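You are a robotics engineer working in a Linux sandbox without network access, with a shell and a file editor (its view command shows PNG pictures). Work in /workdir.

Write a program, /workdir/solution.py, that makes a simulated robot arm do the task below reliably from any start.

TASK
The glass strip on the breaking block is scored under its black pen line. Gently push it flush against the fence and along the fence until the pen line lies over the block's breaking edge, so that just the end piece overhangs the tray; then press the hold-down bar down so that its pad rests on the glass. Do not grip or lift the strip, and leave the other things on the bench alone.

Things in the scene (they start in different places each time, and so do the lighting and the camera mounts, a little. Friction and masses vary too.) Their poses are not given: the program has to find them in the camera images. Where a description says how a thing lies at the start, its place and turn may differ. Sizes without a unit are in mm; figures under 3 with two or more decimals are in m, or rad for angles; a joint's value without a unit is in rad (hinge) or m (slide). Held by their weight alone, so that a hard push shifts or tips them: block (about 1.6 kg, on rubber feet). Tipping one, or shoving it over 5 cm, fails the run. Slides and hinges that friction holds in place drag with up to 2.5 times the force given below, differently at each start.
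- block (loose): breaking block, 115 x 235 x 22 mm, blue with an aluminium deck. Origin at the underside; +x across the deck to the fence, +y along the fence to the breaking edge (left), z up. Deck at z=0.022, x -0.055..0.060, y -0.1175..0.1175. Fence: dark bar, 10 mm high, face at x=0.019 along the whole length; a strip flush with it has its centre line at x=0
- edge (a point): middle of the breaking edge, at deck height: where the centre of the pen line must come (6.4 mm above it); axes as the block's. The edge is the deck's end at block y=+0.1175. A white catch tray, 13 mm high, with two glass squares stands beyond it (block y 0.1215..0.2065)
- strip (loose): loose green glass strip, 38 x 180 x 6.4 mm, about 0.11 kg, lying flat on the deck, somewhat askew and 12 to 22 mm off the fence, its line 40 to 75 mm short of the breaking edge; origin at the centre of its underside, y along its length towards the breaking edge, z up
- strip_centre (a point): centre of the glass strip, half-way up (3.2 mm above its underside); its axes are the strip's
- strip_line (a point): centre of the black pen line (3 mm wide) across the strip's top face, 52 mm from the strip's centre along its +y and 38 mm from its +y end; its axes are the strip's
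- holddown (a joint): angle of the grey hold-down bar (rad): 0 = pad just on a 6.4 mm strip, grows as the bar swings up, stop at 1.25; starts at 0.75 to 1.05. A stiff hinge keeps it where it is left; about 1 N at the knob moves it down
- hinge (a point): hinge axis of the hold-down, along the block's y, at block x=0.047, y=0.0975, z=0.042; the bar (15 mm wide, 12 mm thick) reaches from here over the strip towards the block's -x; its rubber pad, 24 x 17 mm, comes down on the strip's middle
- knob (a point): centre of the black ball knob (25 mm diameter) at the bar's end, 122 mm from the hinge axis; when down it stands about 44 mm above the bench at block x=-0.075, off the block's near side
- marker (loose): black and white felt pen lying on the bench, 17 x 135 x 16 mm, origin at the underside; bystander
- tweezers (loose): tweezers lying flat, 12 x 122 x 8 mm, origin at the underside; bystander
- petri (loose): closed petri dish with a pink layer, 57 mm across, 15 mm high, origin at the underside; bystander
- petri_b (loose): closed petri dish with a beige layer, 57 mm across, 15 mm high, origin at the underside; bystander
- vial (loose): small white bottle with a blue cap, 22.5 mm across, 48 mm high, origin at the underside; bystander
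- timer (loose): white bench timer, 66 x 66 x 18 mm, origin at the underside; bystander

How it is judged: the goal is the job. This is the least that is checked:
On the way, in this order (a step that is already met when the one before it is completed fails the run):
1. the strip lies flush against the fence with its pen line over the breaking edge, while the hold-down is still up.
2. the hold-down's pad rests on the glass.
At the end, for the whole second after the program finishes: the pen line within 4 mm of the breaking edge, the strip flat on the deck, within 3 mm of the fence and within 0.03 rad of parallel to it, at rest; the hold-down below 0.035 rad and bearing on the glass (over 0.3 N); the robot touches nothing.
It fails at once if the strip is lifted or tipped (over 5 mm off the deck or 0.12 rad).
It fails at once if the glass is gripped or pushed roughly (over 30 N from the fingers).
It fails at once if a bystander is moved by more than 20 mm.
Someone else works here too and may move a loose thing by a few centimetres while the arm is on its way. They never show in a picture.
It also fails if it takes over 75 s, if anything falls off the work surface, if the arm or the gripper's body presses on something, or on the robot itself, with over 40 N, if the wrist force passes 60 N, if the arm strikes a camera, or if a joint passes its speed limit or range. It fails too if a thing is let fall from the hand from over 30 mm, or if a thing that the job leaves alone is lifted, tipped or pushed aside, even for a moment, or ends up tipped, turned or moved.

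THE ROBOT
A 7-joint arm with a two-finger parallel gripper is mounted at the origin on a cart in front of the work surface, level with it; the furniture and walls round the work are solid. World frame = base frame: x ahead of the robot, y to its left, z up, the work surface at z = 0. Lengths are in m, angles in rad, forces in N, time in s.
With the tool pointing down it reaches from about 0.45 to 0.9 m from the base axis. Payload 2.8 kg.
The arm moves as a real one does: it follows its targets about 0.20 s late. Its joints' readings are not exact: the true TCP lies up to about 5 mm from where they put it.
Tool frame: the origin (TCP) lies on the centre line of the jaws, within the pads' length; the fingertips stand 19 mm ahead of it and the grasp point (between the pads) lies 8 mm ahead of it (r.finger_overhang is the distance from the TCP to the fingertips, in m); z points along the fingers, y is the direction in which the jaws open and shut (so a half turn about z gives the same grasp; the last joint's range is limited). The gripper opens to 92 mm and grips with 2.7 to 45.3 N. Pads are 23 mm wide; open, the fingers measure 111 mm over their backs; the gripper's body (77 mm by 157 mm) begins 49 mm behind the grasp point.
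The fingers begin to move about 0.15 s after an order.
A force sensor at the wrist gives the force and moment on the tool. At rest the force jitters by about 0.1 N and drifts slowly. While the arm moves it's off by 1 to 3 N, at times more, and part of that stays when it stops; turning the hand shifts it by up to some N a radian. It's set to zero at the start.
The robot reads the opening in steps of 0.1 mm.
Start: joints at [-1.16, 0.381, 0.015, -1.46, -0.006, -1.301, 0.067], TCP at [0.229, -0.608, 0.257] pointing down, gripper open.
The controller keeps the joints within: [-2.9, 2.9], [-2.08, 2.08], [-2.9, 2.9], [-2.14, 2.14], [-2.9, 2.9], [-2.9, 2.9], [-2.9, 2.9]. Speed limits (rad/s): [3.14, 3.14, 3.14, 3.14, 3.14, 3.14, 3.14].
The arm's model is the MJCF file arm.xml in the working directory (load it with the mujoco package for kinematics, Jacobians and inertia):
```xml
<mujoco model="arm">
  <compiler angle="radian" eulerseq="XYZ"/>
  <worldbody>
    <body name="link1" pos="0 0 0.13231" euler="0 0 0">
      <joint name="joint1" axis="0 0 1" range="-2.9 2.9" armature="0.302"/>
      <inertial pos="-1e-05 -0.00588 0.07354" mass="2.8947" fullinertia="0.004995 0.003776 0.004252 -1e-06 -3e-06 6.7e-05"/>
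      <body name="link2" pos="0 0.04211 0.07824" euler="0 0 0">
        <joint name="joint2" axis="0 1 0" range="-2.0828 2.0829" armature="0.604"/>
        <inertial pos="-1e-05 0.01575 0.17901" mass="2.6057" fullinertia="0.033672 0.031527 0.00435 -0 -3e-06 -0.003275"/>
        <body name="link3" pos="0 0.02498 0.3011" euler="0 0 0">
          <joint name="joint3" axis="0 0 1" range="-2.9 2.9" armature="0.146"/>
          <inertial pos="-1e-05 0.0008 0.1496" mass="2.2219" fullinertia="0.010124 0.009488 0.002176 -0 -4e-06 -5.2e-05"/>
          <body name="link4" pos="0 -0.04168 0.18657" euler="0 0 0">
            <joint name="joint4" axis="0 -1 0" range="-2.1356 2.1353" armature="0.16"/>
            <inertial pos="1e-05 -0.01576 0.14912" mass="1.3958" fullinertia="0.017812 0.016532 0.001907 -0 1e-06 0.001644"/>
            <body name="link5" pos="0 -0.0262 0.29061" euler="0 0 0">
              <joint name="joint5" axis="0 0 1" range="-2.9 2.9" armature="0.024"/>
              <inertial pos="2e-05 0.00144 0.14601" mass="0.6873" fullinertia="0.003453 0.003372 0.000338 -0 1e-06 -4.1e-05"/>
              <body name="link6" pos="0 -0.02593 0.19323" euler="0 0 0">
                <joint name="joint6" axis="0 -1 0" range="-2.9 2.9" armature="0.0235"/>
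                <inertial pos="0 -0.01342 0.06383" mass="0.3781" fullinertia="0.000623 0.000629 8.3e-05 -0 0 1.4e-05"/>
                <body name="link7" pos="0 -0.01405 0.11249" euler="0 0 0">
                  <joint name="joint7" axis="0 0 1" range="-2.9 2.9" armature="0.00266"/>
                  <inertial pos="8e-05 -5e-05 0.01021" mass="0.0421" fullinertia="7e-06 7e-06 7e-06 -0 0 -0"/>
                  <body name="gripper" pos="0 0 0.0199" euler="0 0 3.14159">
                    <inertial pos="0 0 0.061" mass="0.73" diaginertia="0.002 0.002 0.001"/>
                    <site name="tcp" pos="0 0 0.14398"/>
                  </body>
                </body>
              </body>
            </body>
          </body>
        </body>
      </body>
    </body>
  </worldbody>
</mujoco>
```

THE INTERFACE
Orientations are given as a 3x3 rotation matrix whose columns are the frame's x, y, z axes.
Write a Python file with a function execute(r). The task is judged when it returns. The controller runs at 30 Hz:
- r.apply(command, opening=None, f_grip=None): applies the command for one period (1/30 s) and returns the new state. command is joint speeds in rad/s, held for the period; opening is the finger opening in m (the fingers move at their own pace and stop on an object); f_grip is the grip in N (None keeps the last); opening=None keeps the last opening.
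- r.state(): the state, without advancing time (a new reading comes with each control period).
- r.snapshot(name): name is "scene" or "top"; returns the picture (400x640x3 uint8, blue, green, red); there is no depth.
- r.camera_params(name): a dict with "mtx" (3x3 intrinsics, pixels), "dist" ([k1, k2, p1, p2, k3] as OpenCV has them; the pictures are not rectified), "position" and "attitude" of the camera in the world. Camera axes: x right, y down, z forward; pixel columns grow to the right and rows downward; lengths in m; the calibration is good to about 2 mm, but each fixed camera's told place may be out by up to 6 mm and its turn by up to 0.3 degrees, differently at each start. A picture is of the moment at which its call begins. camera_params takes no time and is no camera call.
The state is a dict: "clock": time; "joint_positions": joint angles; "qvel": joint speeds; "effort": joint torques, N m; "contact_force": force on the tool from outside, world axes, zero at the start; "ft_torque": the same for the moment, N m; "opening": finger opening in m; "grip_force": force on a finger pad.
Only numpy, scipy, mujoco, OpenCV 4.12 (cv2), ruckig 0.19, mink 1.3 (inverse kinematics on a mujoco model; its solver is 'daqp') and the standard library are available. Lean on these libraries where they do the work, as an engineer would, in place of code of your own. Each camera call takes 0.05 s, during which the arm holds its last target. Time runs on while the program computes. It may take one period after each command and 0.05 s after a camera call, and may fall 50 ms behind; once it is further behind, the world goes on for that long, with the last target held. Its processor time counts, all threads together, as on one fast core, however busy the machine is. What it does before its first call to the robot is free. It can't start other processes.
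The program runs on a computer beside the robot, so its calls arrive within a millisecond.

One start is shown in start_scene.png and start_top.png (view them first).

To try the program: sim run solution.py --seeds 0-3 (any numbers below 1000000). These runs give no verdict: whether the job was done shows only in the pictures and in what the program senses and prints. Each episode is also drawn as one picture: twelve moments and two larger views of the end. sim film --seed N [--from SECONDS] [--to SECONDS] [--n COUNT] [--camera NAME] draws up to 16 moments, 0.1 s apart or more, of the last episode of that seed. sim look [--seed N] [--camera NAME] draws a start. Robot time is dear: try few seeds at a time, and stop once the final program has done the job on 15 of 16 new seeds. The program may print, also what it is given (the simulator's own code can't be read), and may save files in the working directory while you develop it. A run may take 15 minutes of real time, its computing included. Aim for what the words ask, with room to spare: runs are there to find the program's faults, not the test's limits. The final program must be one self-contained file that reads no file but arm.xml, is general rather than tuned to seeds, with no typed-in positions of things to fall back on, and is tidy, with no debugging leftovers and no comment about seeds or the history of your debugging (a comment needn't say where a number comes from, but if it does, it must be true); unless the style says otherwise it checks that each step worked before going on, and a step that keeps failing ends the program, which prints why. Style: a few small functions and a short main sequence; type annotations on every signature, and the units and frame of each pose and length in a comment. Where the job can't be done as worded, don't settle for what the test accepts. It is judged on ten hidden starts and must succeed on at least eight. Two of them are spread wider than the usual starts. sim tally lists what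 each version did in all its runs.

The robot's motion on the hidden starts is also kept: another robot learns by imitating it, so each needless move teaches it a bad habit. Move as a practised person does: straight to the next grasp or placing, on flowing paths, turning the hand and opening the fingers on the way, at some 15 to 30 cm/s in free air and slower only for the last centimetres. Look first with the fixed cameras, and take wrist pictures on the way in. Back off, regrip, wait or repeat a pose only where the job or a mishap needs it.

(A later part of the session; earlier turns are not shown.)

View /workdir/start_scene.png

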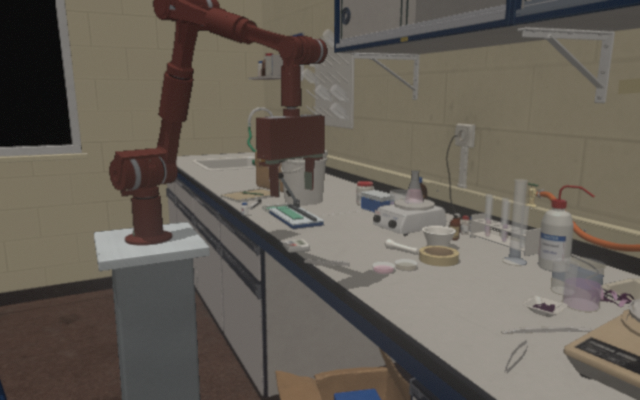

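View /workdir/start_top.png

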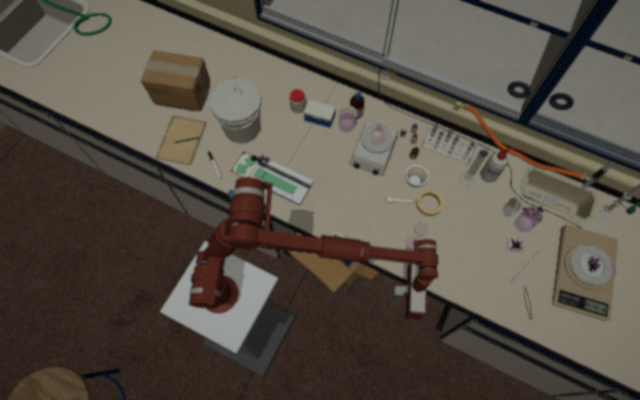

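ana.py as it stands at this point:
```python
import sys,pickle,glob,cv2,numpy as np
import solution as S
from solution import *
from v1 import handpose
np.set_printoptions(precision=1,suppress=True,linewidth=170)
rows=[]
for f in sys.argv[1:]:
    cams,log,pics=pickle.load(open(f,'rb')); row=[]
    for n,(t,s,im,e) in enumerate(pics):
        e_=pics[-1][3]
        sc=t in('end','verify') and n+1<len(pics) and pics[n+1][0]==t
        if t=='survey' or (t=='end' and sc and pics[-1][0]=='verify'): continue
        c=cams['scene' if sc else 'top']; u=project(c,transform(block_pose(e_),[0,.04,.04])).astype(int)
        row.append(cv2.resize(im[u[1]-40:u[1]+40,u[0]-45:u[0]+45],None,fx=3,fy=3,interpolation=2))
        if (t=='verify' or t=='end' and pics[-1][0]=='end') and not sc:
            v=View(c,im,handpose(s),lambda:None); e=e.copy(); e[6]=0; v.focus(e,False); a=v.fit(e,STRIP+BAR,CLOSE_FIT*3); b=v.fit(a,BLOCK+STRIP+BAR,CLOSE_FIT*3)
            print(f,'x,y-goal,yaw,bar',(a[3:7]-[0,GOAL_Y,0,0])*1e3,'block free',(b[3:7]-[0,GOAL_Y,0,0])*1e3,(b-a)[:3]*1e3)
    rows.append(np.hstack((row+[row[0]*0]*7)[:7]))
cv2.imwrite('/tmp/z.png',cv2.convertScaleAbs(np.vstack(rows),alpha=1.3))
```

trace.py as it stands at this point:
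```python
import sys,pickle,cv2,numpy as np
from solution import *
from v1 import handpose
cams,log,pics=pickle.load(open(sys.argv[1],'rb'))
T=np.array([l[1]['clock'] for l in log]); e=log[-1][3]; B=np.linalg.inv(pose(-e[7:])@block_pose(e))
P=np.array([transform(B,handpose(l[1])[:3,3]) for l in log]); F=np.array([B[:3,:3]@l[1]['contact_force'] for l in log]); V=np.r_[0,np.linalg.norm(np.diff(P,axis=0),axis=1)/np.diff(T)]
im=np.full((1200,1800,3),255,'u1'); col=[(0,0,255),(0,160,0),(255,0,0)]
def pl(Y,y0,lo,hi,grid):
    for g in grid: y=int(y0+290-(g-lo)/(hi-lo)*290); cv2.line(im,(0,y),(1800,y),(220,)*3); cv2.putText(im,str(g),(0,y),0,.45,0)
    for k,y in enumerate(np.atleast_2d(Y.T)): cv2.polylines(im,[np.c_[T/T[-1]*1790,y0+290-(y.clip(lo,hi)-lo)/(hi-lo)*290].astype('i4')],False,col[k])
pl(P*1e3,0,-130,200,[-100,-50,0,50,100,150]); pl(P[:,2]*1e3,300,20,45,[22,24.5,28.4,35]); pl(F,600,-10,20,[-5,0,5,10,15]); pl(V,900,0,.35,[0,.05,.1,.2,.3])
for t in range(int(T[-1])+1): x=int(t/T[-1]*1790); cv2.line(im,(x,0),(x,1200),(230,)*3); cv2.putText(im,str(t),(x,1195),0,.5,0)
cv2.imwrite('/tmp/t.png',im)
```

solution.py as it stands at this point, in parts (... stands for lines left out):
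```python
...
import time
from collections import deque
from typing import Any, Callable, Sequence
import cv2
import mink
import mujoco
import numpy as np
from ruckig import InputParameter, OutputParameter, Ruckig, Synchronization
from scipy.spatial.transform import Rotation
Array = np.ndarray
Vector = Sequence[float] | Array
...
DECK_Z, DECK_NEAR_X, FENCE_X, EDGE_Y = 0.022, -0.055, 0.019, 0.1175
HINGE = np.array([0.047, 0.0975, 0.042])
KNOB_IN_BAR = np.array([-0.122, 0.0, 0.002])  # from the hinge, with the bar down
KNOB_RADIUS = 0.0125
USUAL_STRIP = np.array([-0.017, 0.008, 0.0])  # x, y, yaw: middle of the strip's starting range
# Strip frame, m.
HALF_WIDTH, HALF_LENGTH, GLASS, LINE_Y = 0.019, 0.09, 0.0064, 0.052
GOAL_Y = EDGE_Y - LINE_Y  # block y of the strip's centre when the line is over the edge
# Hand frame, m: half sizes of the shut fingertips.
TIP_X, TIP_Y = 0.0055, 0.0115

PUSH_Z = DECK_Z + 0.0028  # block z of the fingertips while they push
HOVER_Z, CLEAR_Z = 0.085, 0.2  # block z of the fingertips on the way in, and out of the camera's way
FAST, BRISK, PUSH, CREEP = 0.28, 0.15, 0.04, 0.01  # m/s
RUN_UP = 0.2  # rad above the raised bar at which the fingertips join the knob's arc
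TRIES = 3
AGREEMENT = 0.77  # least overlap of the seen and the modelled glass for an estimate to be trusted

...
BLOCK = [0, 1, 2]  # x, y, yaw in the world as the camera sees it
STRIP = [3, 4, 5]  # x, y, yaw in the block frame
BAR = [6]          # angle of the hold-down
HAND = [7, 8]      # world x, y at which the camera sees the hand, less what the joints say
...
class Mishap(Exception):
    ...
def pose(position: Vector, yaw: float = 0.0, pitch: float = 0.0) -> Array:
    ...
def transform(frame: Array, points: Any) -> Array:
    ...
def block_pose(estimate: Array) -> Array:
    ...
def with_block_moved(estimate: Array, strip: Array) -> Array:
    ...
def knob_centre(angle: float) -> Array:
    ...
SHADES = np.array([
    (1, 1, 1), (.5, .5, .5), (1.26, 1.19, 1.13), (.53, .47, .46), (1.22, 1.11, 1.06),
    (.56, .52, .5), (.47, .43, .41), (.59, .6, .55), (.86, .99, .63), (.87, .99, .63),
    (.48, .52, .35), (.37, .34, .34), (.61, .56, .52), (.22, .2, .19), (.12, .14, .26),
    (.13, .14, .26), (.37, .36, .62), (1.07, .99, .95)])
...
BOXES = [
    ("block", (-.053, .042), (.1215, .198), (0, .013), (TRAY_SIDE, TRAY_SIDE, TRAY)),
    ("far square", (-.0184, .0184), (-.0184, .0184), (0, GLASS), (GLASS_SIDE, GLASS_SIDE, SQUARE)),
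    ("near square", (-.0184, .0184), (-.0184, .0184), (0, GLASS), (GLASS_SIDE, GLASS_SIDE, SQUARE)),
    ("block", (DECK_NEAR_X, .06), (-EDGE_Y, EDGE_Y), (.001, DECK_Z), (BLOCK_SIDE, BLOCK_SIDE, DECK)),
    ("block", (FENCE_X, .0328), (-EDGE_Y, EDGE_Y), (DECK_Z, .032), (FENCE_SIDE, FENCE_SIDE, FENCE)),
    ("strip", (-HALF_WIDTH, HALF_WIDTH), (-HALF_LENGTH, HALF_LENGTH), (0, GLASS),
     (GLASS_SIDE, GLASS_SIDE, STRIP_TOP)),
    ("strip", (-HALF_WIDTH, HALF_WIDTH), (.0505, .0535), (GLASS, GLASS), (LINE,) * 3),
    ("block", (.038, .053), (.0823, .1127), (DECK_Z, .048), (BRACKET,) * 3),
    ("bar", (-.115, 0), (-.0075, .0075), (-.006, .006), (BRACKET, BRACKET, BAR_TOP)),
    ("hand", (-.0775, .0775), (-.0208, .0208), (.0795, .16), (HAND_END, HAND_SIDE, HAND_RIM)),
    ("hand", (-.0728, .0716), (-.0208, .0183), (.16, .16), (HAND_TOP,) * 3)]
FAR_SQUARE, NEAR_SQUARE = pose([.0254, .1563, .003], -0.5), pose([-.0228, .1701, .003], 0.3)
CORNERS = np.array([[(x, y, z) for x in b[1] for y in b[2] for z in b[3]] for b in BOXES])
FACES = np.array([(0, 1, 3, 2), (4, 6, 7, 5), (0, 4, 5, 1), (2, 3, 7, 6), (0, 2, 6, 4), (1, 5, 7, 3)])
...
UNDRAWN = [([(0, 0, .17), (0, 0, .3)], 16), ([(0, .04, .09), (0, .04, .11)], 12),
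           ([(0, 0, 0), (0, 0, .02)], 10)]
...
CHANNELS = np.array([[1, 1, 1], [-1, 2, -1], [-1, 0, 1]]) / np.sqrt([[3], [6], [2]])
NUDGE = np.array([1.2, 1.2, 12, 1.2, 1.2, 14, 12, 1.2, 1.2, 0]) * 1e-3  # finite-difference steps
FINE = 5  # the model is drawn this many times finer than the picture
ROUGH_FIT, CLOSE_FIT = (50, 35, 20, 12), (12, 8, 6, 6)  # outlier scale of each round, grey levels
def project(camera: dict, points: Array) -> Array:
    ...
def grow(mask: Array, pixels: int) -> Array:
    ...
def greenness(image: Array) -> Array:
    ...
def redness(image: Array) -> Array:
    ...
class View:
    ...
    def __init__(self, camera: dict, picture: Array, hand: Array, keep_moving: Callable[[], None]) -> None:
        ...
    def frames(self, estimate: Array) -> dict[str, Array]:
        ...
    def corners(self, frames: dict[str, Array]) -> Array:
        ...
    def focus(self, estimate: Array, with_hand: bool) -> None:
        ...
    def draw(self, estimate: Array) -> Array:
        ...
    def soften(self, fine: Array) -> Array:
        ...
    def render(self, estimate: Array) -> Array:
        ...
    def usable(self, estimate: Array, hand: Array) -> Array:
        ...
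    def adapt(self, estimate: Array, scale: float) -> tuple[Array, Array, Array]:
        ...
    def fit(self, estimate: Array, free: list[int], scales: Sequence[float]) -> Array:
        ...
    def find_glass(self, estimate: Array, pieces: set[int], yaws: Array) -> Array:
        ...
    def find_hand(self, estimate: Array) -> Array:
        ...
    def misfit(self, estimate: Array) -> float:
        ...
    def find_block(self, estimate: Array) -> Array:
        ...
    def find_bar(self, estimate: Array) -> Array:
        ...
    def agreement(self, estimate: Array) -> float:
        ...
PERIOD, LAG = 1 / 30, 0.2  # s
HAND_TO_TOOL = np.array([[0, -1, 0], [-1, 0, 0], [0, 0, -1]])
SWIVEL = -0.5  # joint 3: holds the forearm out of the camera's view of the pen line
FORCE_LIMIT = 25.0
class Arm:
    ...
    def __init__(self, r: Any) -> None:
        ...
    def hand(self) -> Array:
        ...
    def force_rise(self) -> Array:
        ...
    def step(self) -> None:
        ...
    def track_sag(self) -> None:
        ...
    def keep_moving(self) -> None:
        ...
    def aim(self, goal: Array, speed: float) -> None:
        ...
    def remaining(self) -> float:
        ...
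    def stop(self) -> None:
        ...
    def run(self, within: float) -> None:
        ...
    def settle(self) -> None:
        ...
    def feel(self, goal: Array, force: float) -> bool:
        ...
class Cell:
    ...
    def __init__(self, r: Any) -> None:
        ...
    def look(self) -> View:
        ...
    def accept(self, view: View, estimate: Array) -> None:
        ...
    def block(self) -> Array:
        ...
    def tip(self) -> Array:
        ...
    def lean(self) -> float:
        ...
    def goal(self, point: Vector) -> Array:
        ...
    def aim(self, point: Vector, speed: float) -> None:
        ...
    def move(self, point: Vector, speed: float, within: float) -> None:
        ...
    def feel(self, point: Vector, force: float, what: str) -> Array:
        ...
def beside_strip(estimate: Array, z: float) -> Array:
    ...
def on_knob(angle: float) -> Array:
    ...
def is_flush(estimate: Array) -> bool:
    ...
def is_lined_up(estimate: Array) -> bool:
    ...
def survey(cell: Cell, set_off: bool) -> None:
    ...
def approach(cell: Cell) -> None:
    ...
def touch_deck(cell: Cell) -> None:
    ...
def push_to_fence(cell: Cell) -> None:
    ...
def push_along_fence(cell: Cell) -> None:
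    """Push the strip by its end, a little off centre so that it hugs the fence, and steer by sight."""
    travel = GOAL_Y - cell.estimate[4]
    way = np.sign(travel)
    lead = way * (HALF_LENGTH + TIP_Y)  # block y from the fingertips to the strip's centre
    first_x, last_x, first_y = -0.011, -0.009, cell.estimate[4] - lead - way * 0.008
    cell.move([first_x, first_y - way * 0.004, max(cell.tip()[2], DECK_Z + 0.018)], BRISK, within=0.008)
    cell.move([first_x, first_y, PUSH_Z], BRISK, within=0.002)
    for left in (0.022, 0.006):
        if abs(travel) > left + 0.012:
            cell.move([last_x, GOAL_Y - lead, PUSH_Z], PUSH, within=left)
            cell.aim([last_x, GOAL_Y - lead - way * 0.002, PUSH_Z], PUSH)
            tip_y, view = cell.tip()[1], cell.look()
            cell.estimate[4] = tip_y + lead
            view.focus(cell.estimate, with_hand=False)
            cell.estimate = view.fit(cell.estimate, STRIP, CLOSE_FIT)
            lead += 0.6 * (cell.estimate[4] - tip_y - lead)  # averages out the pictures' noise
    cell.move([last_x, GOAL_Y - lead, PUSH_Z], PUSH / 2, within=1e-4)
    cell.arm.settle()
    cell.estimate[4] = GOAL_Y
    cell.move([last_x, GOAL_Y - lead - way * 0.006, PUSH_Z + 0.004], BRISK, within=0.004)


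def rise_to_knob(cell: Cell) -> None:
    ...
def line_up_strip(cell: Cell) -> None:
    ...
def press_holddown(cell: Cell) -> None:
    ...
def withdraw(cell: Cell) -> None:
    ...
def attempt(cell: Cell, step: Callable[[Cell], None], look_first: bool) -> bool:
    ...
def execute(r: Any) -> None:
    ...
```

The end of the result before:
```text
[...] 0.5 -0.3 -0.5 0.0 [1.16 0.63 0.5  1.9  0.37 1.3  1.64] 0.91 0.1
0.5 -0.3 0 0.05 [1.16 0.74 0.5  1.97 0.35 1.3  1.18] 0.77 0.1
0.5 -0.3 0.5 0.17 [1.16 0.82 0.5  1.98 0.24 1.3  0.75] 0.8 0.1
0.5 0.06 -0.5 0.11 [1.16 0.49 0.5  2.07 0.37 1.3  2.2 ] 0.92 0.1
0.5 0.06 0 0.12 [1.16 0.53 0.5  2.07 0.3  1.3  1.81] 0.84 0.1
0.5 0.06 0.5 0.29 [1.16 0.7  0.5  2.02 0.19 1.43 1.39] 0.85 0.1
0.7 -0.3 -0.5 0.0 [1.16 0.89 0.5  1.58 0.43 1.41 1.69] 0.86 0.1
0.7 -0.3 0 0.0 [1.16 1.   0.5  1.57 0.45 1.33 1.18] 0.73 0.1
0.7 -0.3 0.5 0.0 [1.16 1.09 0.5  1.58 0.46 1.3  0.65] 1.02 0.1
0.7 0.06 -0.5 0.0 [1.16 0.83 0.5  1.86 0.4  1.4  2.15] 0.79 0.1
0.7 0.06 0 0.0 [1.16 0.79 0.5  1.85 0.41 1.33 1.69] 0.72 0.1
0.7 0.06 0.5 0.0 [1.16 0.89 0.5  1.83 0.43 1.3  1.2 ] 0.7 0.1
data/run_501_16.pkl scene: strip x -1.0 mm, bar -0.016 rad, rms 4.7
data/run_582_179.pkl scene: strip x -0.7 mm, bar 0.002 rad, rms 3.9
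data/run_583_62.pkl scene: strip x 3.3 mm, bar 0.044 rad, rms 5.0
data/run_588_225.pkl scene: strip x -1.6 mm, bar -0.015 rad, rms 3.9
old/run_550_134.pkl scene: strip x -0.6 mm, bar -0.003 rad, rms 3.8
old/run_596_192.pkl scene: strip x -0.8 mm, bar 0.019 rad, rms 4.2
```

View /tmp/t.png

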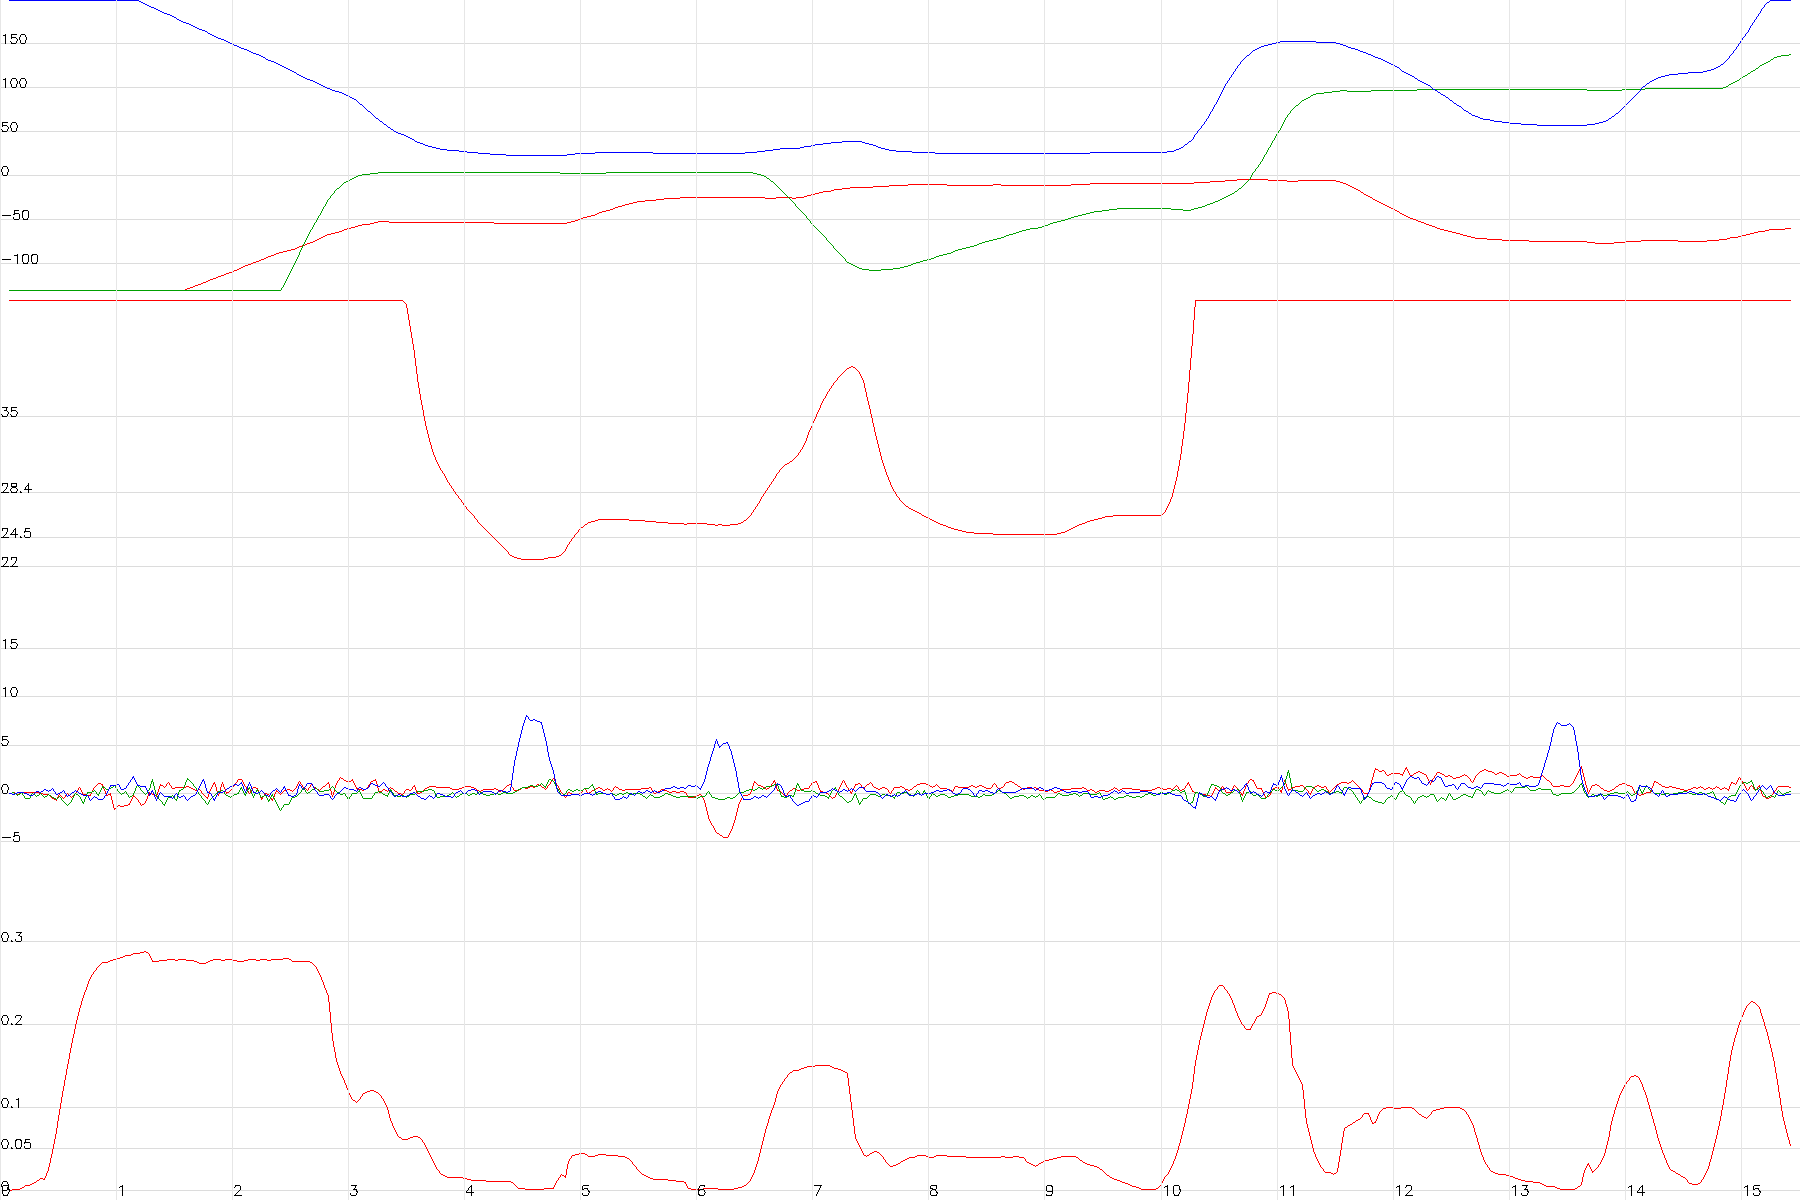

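```bash
cd /workdir; python - <<'E'
import pickle,numpy as np
cams,log,pics=pickle.load(open('data/run_583_62.pkl','rb'))
print([round(l[1]['clock'],2) for l in log if l[0]=='press_holddown' and l[1]['contact_force'][2]>5])
E
sim film --seed 2 --from 12.85 --to 15.85 --n 4 --camera scene
```

```text
[12.72, 12.75, 12.78, 12.82, 12.85, 12.88, 12.92, 12.95]
picture: /workdir/pics/part_1_2.png
```

```bash
cd /workdir; python - <<'E'
import cv2,numpy as np
im=cv2.imread('pics/part_1_2.png'); print(im.shape); h,w=im.shape[0]//2,im.shape[1]//2
T=[im[i*h:(i+1)*h,j*w:(j+1)*w][215:275,275:365] for i in(0,1) for j in(0,1)]
cv2.imwrite('/tmp/z.png',cv2.resize(np.vstack([np.hstack(T[:2]),np.hstack(T[2:])]),None,fx=9,fy=9,interpolation=0))
print([(np.abs(t.astype(int)-T[3]).sum(2)>40).sum() for t in T])
E
```

View /tmp/z.png

```text
(900, 1200, 3)
[np.int64(422), np.int64(242), np.int64(21), np.int64(0)]
```

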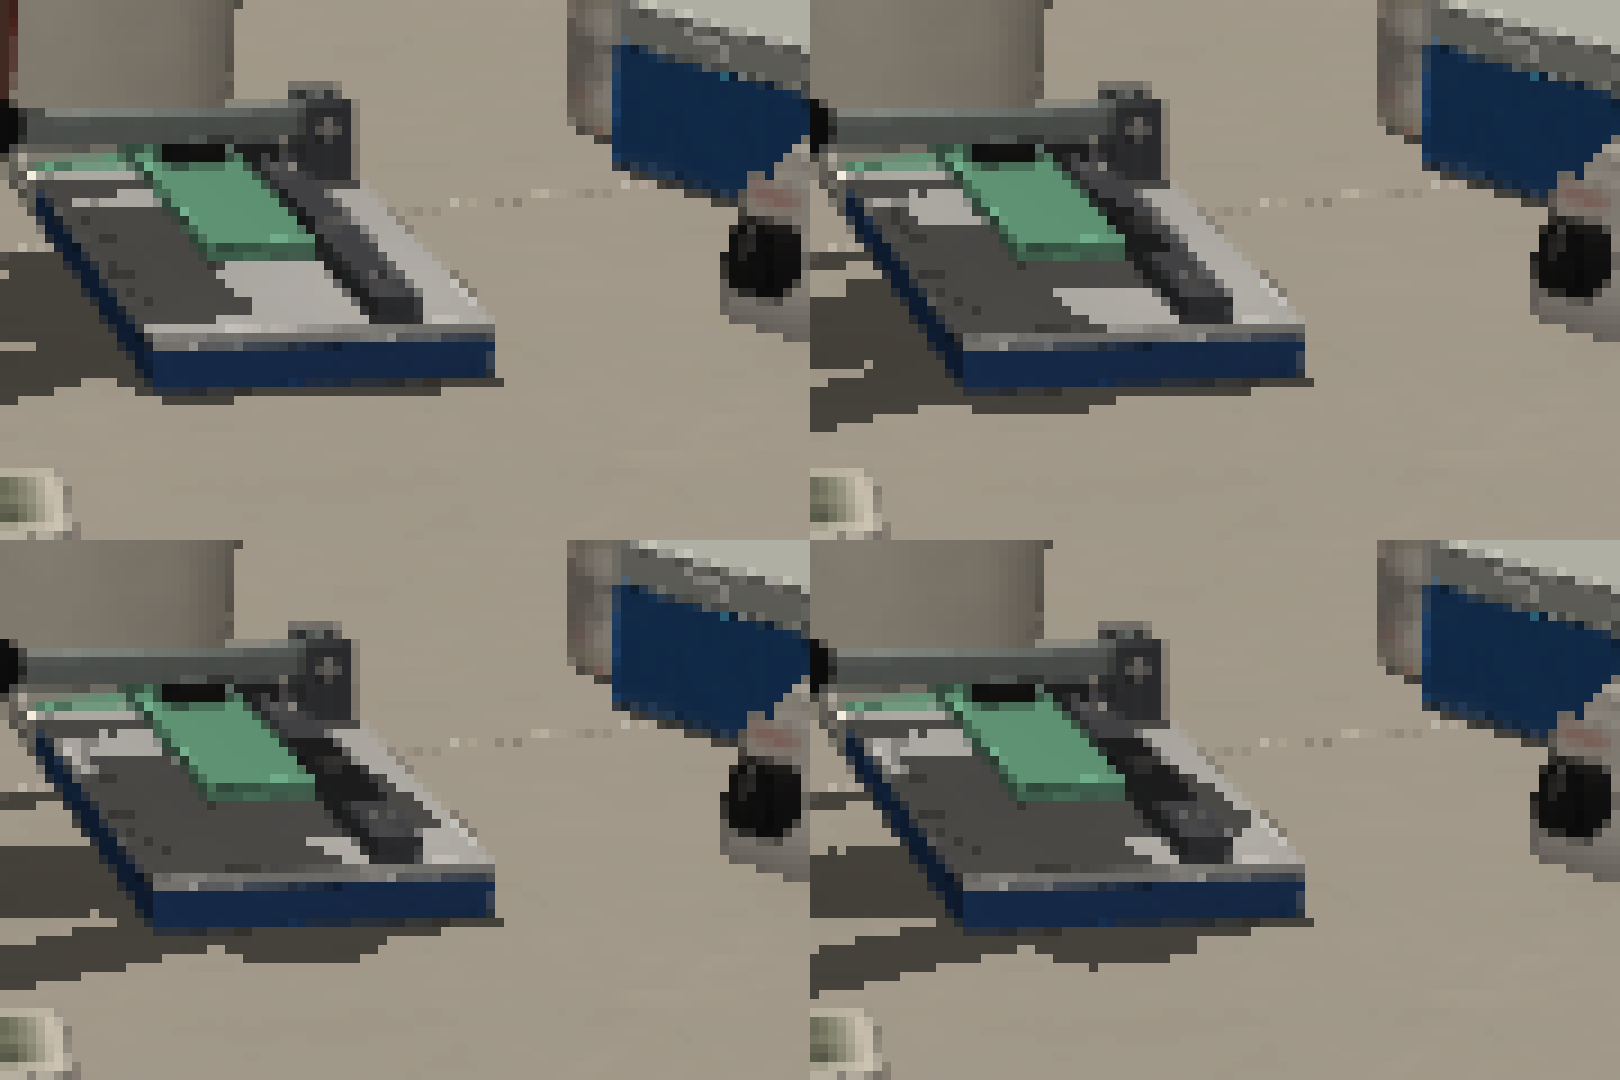

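```bash
cd /workdir; export OPENBLAS_NUM_THREADS=1; python - <<'E'
s=open('solution.py').read()
def rep(a,b):
    global s
    assert a in s,a
    s=s.replace(a,b)
rep("cell.move([first_x, first_y, PUSH_Z], BRISK, within=0.002)","cell.move([first_x, first_y, PUSH_Z], BRISK, within=0.0005)")
rep("DECK_Z + 0.0028  #","DECK_Z + 0.0025  #")
open('solution.py','w').write(s)
E
mv data/run_* old/
cat > inj1.py <<'E'
exec(open('harness.py').read())
def inj(S,w):
    f=S.survey
    def g(c,set_off):
        f(c,set_off)
        if set_off: c.estimate[:3]+=[-.025,.03,.12]
    S.survey=g; S.Cell.lean=lambda c:.36
def execute(r): run(r,inj)
E
cat > inj2.py <<'E'
exec(open('harness.py').read())
def inj(S,w):
    f=S.push_along_fence; n=[.006]
    def g(c):
        d=n.pop() if n else 0; S.GOAL_Y+=d; f(c); S.GOAL_Y-=d
    S.push_along_fence=g
def execute(r): run(r,inj)
E
cat > inj3.py <<'E'
exec(open('harness.py').read())
def inj(S,w):
    f=S.touch_deck; n=[.0064]
    def g(c): f(c); c.estimate[9]-=n.pop() if n else 0
    S.touch_deck=g
    f2=S.push_along_fence; m=[-.006]
    def g2(c):
        d=m.pop() if m else 0; S.GOAL_Y+=d; f2(c); S.GOAL_Y-=d
    S.push_along_fence=g2
def execute(r): run(r,inj)
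E
sim run inj1.py --seeds 8; sim run inj2.py --seeds 11; sim run inj3.py --seeds 6; python ana.py data/run_*
```

```text
seed 8: ran (17.55 s)
  peaks (forces smoothed over 0.04 s; joint_speed as a share of its limit): {'wrist_N': 8.19, 'joint_speed': 0.26}
  printed:
    survey     t=0.8 F=0.8 [499.1 -47.7 169.  -14.3   5.1 -27.8 791.1   0.    0.    0. ] lean 0.36 agree 0.91
    approach   t=3.8 F=2.9 [499.2 -47.9 168.8 -14.6   5.2 -19.1 791.1   1.2   0.1   0. ]  agree 0.36 agree 0.84
    touch_deck t=5.0 F=4.9   touch [-45.8   5.4  23.1]
    push_to_fe t=6.8 F=6.8   touch [-24.4   5.4  24.7]
    push_along t=10.5 F=6.0   [y36: x-0.4 dy+1.1 a0] [y52: x-0.2 dy+0.1 a4]
    rise_to_kn t=11.8 F=2.4 [-0.7 66.  15.8] 
    press_hold t=15.1 F=8.7   touch [-73.9  97.6  55.9]
    data/run_499_47.pkl
seed 8 drawn, picture: /workdir/pics/film_23_8.png
1 run
seed 11: ran (23.65 s)
  peaks (forces smoothed over 0.04 s; joint_speed as a share of its limit): {'wrist_N': 15.83, 'joint_speed': 0.27}
  printed:
    survey     t=1.0 F=1.5 [ 518.9  -16.3 -287.6  -20.    23.9  -69.1 1046.5    0.     0.     0. ] lean 0.07 agree 0.91
    approach   t=3.3 F=2.0 [ 518.9  -16.3 -287.6  -20.    23.9  -69.1 1046.5   -9.3   -0.3    0. ]  agree 0.92
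    touch_deck t=4.5 F=3.2   touch [-52.   11.7  22.8]
    push_to_fe t=6.5 F=7.5   touch [-21.6  12.2  24.5]
    push_along t=9.8 F=6.6   [y42: x1.0 dy-0.3 a4] [y58: x1.7 dy+0.1 a20]
    rise_to_kn t=11.2 F=2.2 [ 0.5 69.6 -0.9] 
    line_up_strip: the strip is not flush with its line over the edge
    withdraw   t=12.1 F=2.5  
    survey     t=13.3 F=0.5 [ 519.4  -16.4 -283.5    0.2   70.4  -10.2 1047.3   -9.    -0.    -0.8] lean 0.03 agree 0.90
    push_along t=16.4 F=18.7  
    rise_to_kn t=17.6 F=8.4 [-0.1 64.1 -4.7] 
    press_hold t=21.2 F=8.5   touch [-74.2  97.9  56.8]
    data/run_519_16.pkl
seed 11 drawn, picture: /workdir/pics/film_24_11.png
1 run
seed 6: ran (32.42 s)
  peaks (forces smoothed over 0.04 s; joint_speed as a share of its limit): {'wrist_N': 7.91, 'joint_speed': 0.22}
  printed:
    survey     t=1.1 F=2.4 [646.5 -41.2 -75.8 -12.1  12.  -34.2 946.5   0.    0.    0. ] lean 0.00 agree 0.91
    approach   t=3.3 F=2.3 [646.5 -41.2 -75.8 -12.1  12.  -34.2 946.5   1.    3.1   0. ]  agree 0.88
    touch_deck t=4.6 F=3.4   touch [-42.9  11.9  23.3]
    line_up_strip: the fence was not felt where it should be
    withdraw   t=8.7 F=2.2  
    survey     t=9.7 F=0.6 [646.5 -41.2 -75.8 -12.3  12.  -33.2 949.3   1.6   3.4  -7.7] lean 0.00 agree 0.90
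    approach   t=11.0 F=1.8 [646.5 -41.2 -75.8 -12.3  12.  -33.2 949.3   4.1   5.6  -7.7]  agree 0.92
    touch_deck t=13.0 F=5.1   touch [-43.2  12.1  15.5]
    push_to_fe t=14.6 F=7.5   touch [-24.1  11.3  24.9]
    push_along t=18.0 F=6.6   [y30: x-0.3 dy-0.5 a-2] [y46: x0.2 dy-0.6 a6]
    rise_to_kn t=19.4 F=1.7 [ 0.3 59.8  7.2] 
    line_up_strip: the strip is not flush with its line over the edge
    withdraw   t=20.3 F=1.4  
    survey     t=21.2 F=0.6 [646.7 -41.1 -73.3   0.1  59.6  -0.7 949.7   1.2   3.7  -1.2] lean 0.00 agree 0.90
    push_along t=25.0 F=1.7  
    rise_to_kn t=26.4 F=2.0 [ 0.2 64.7 -1.6] 
    press_hold t=29.9 F=8.1   touch [-73.4  98.1  56.3]
    data/run_646_41.pkl
seed 6 drawn, picture: /workdir/pics/film_25_6.png
1 run
data/run_499_47.pkl x,y-goal,yaw,bar [-0.1  0.1 -1.  -3.6] block free [ -0.6  -0.6  -2.2 -29.5] [ 0.2  0.9 -0.4]
data/run_519_16.pkl x,y-goal,yaw,bar [ 0.  -1.8 -5.7 43.2] block free [ 0.1 -2.3 -5.9 34.9] [-0.3  0.2 -2.2]
data/run_646_41.pkl x,y-goal,yaw,bar [ -0.2  -1.    6.7 -34.3] block free [ -0.4  -0.7   7.5 -27.2] [ 0.  -0.1 -1. ]
```

```bash
cd /workdir; python trace.py data/run_519_16.pkl
```

View /tmp/t.png

View /tmp/z.png

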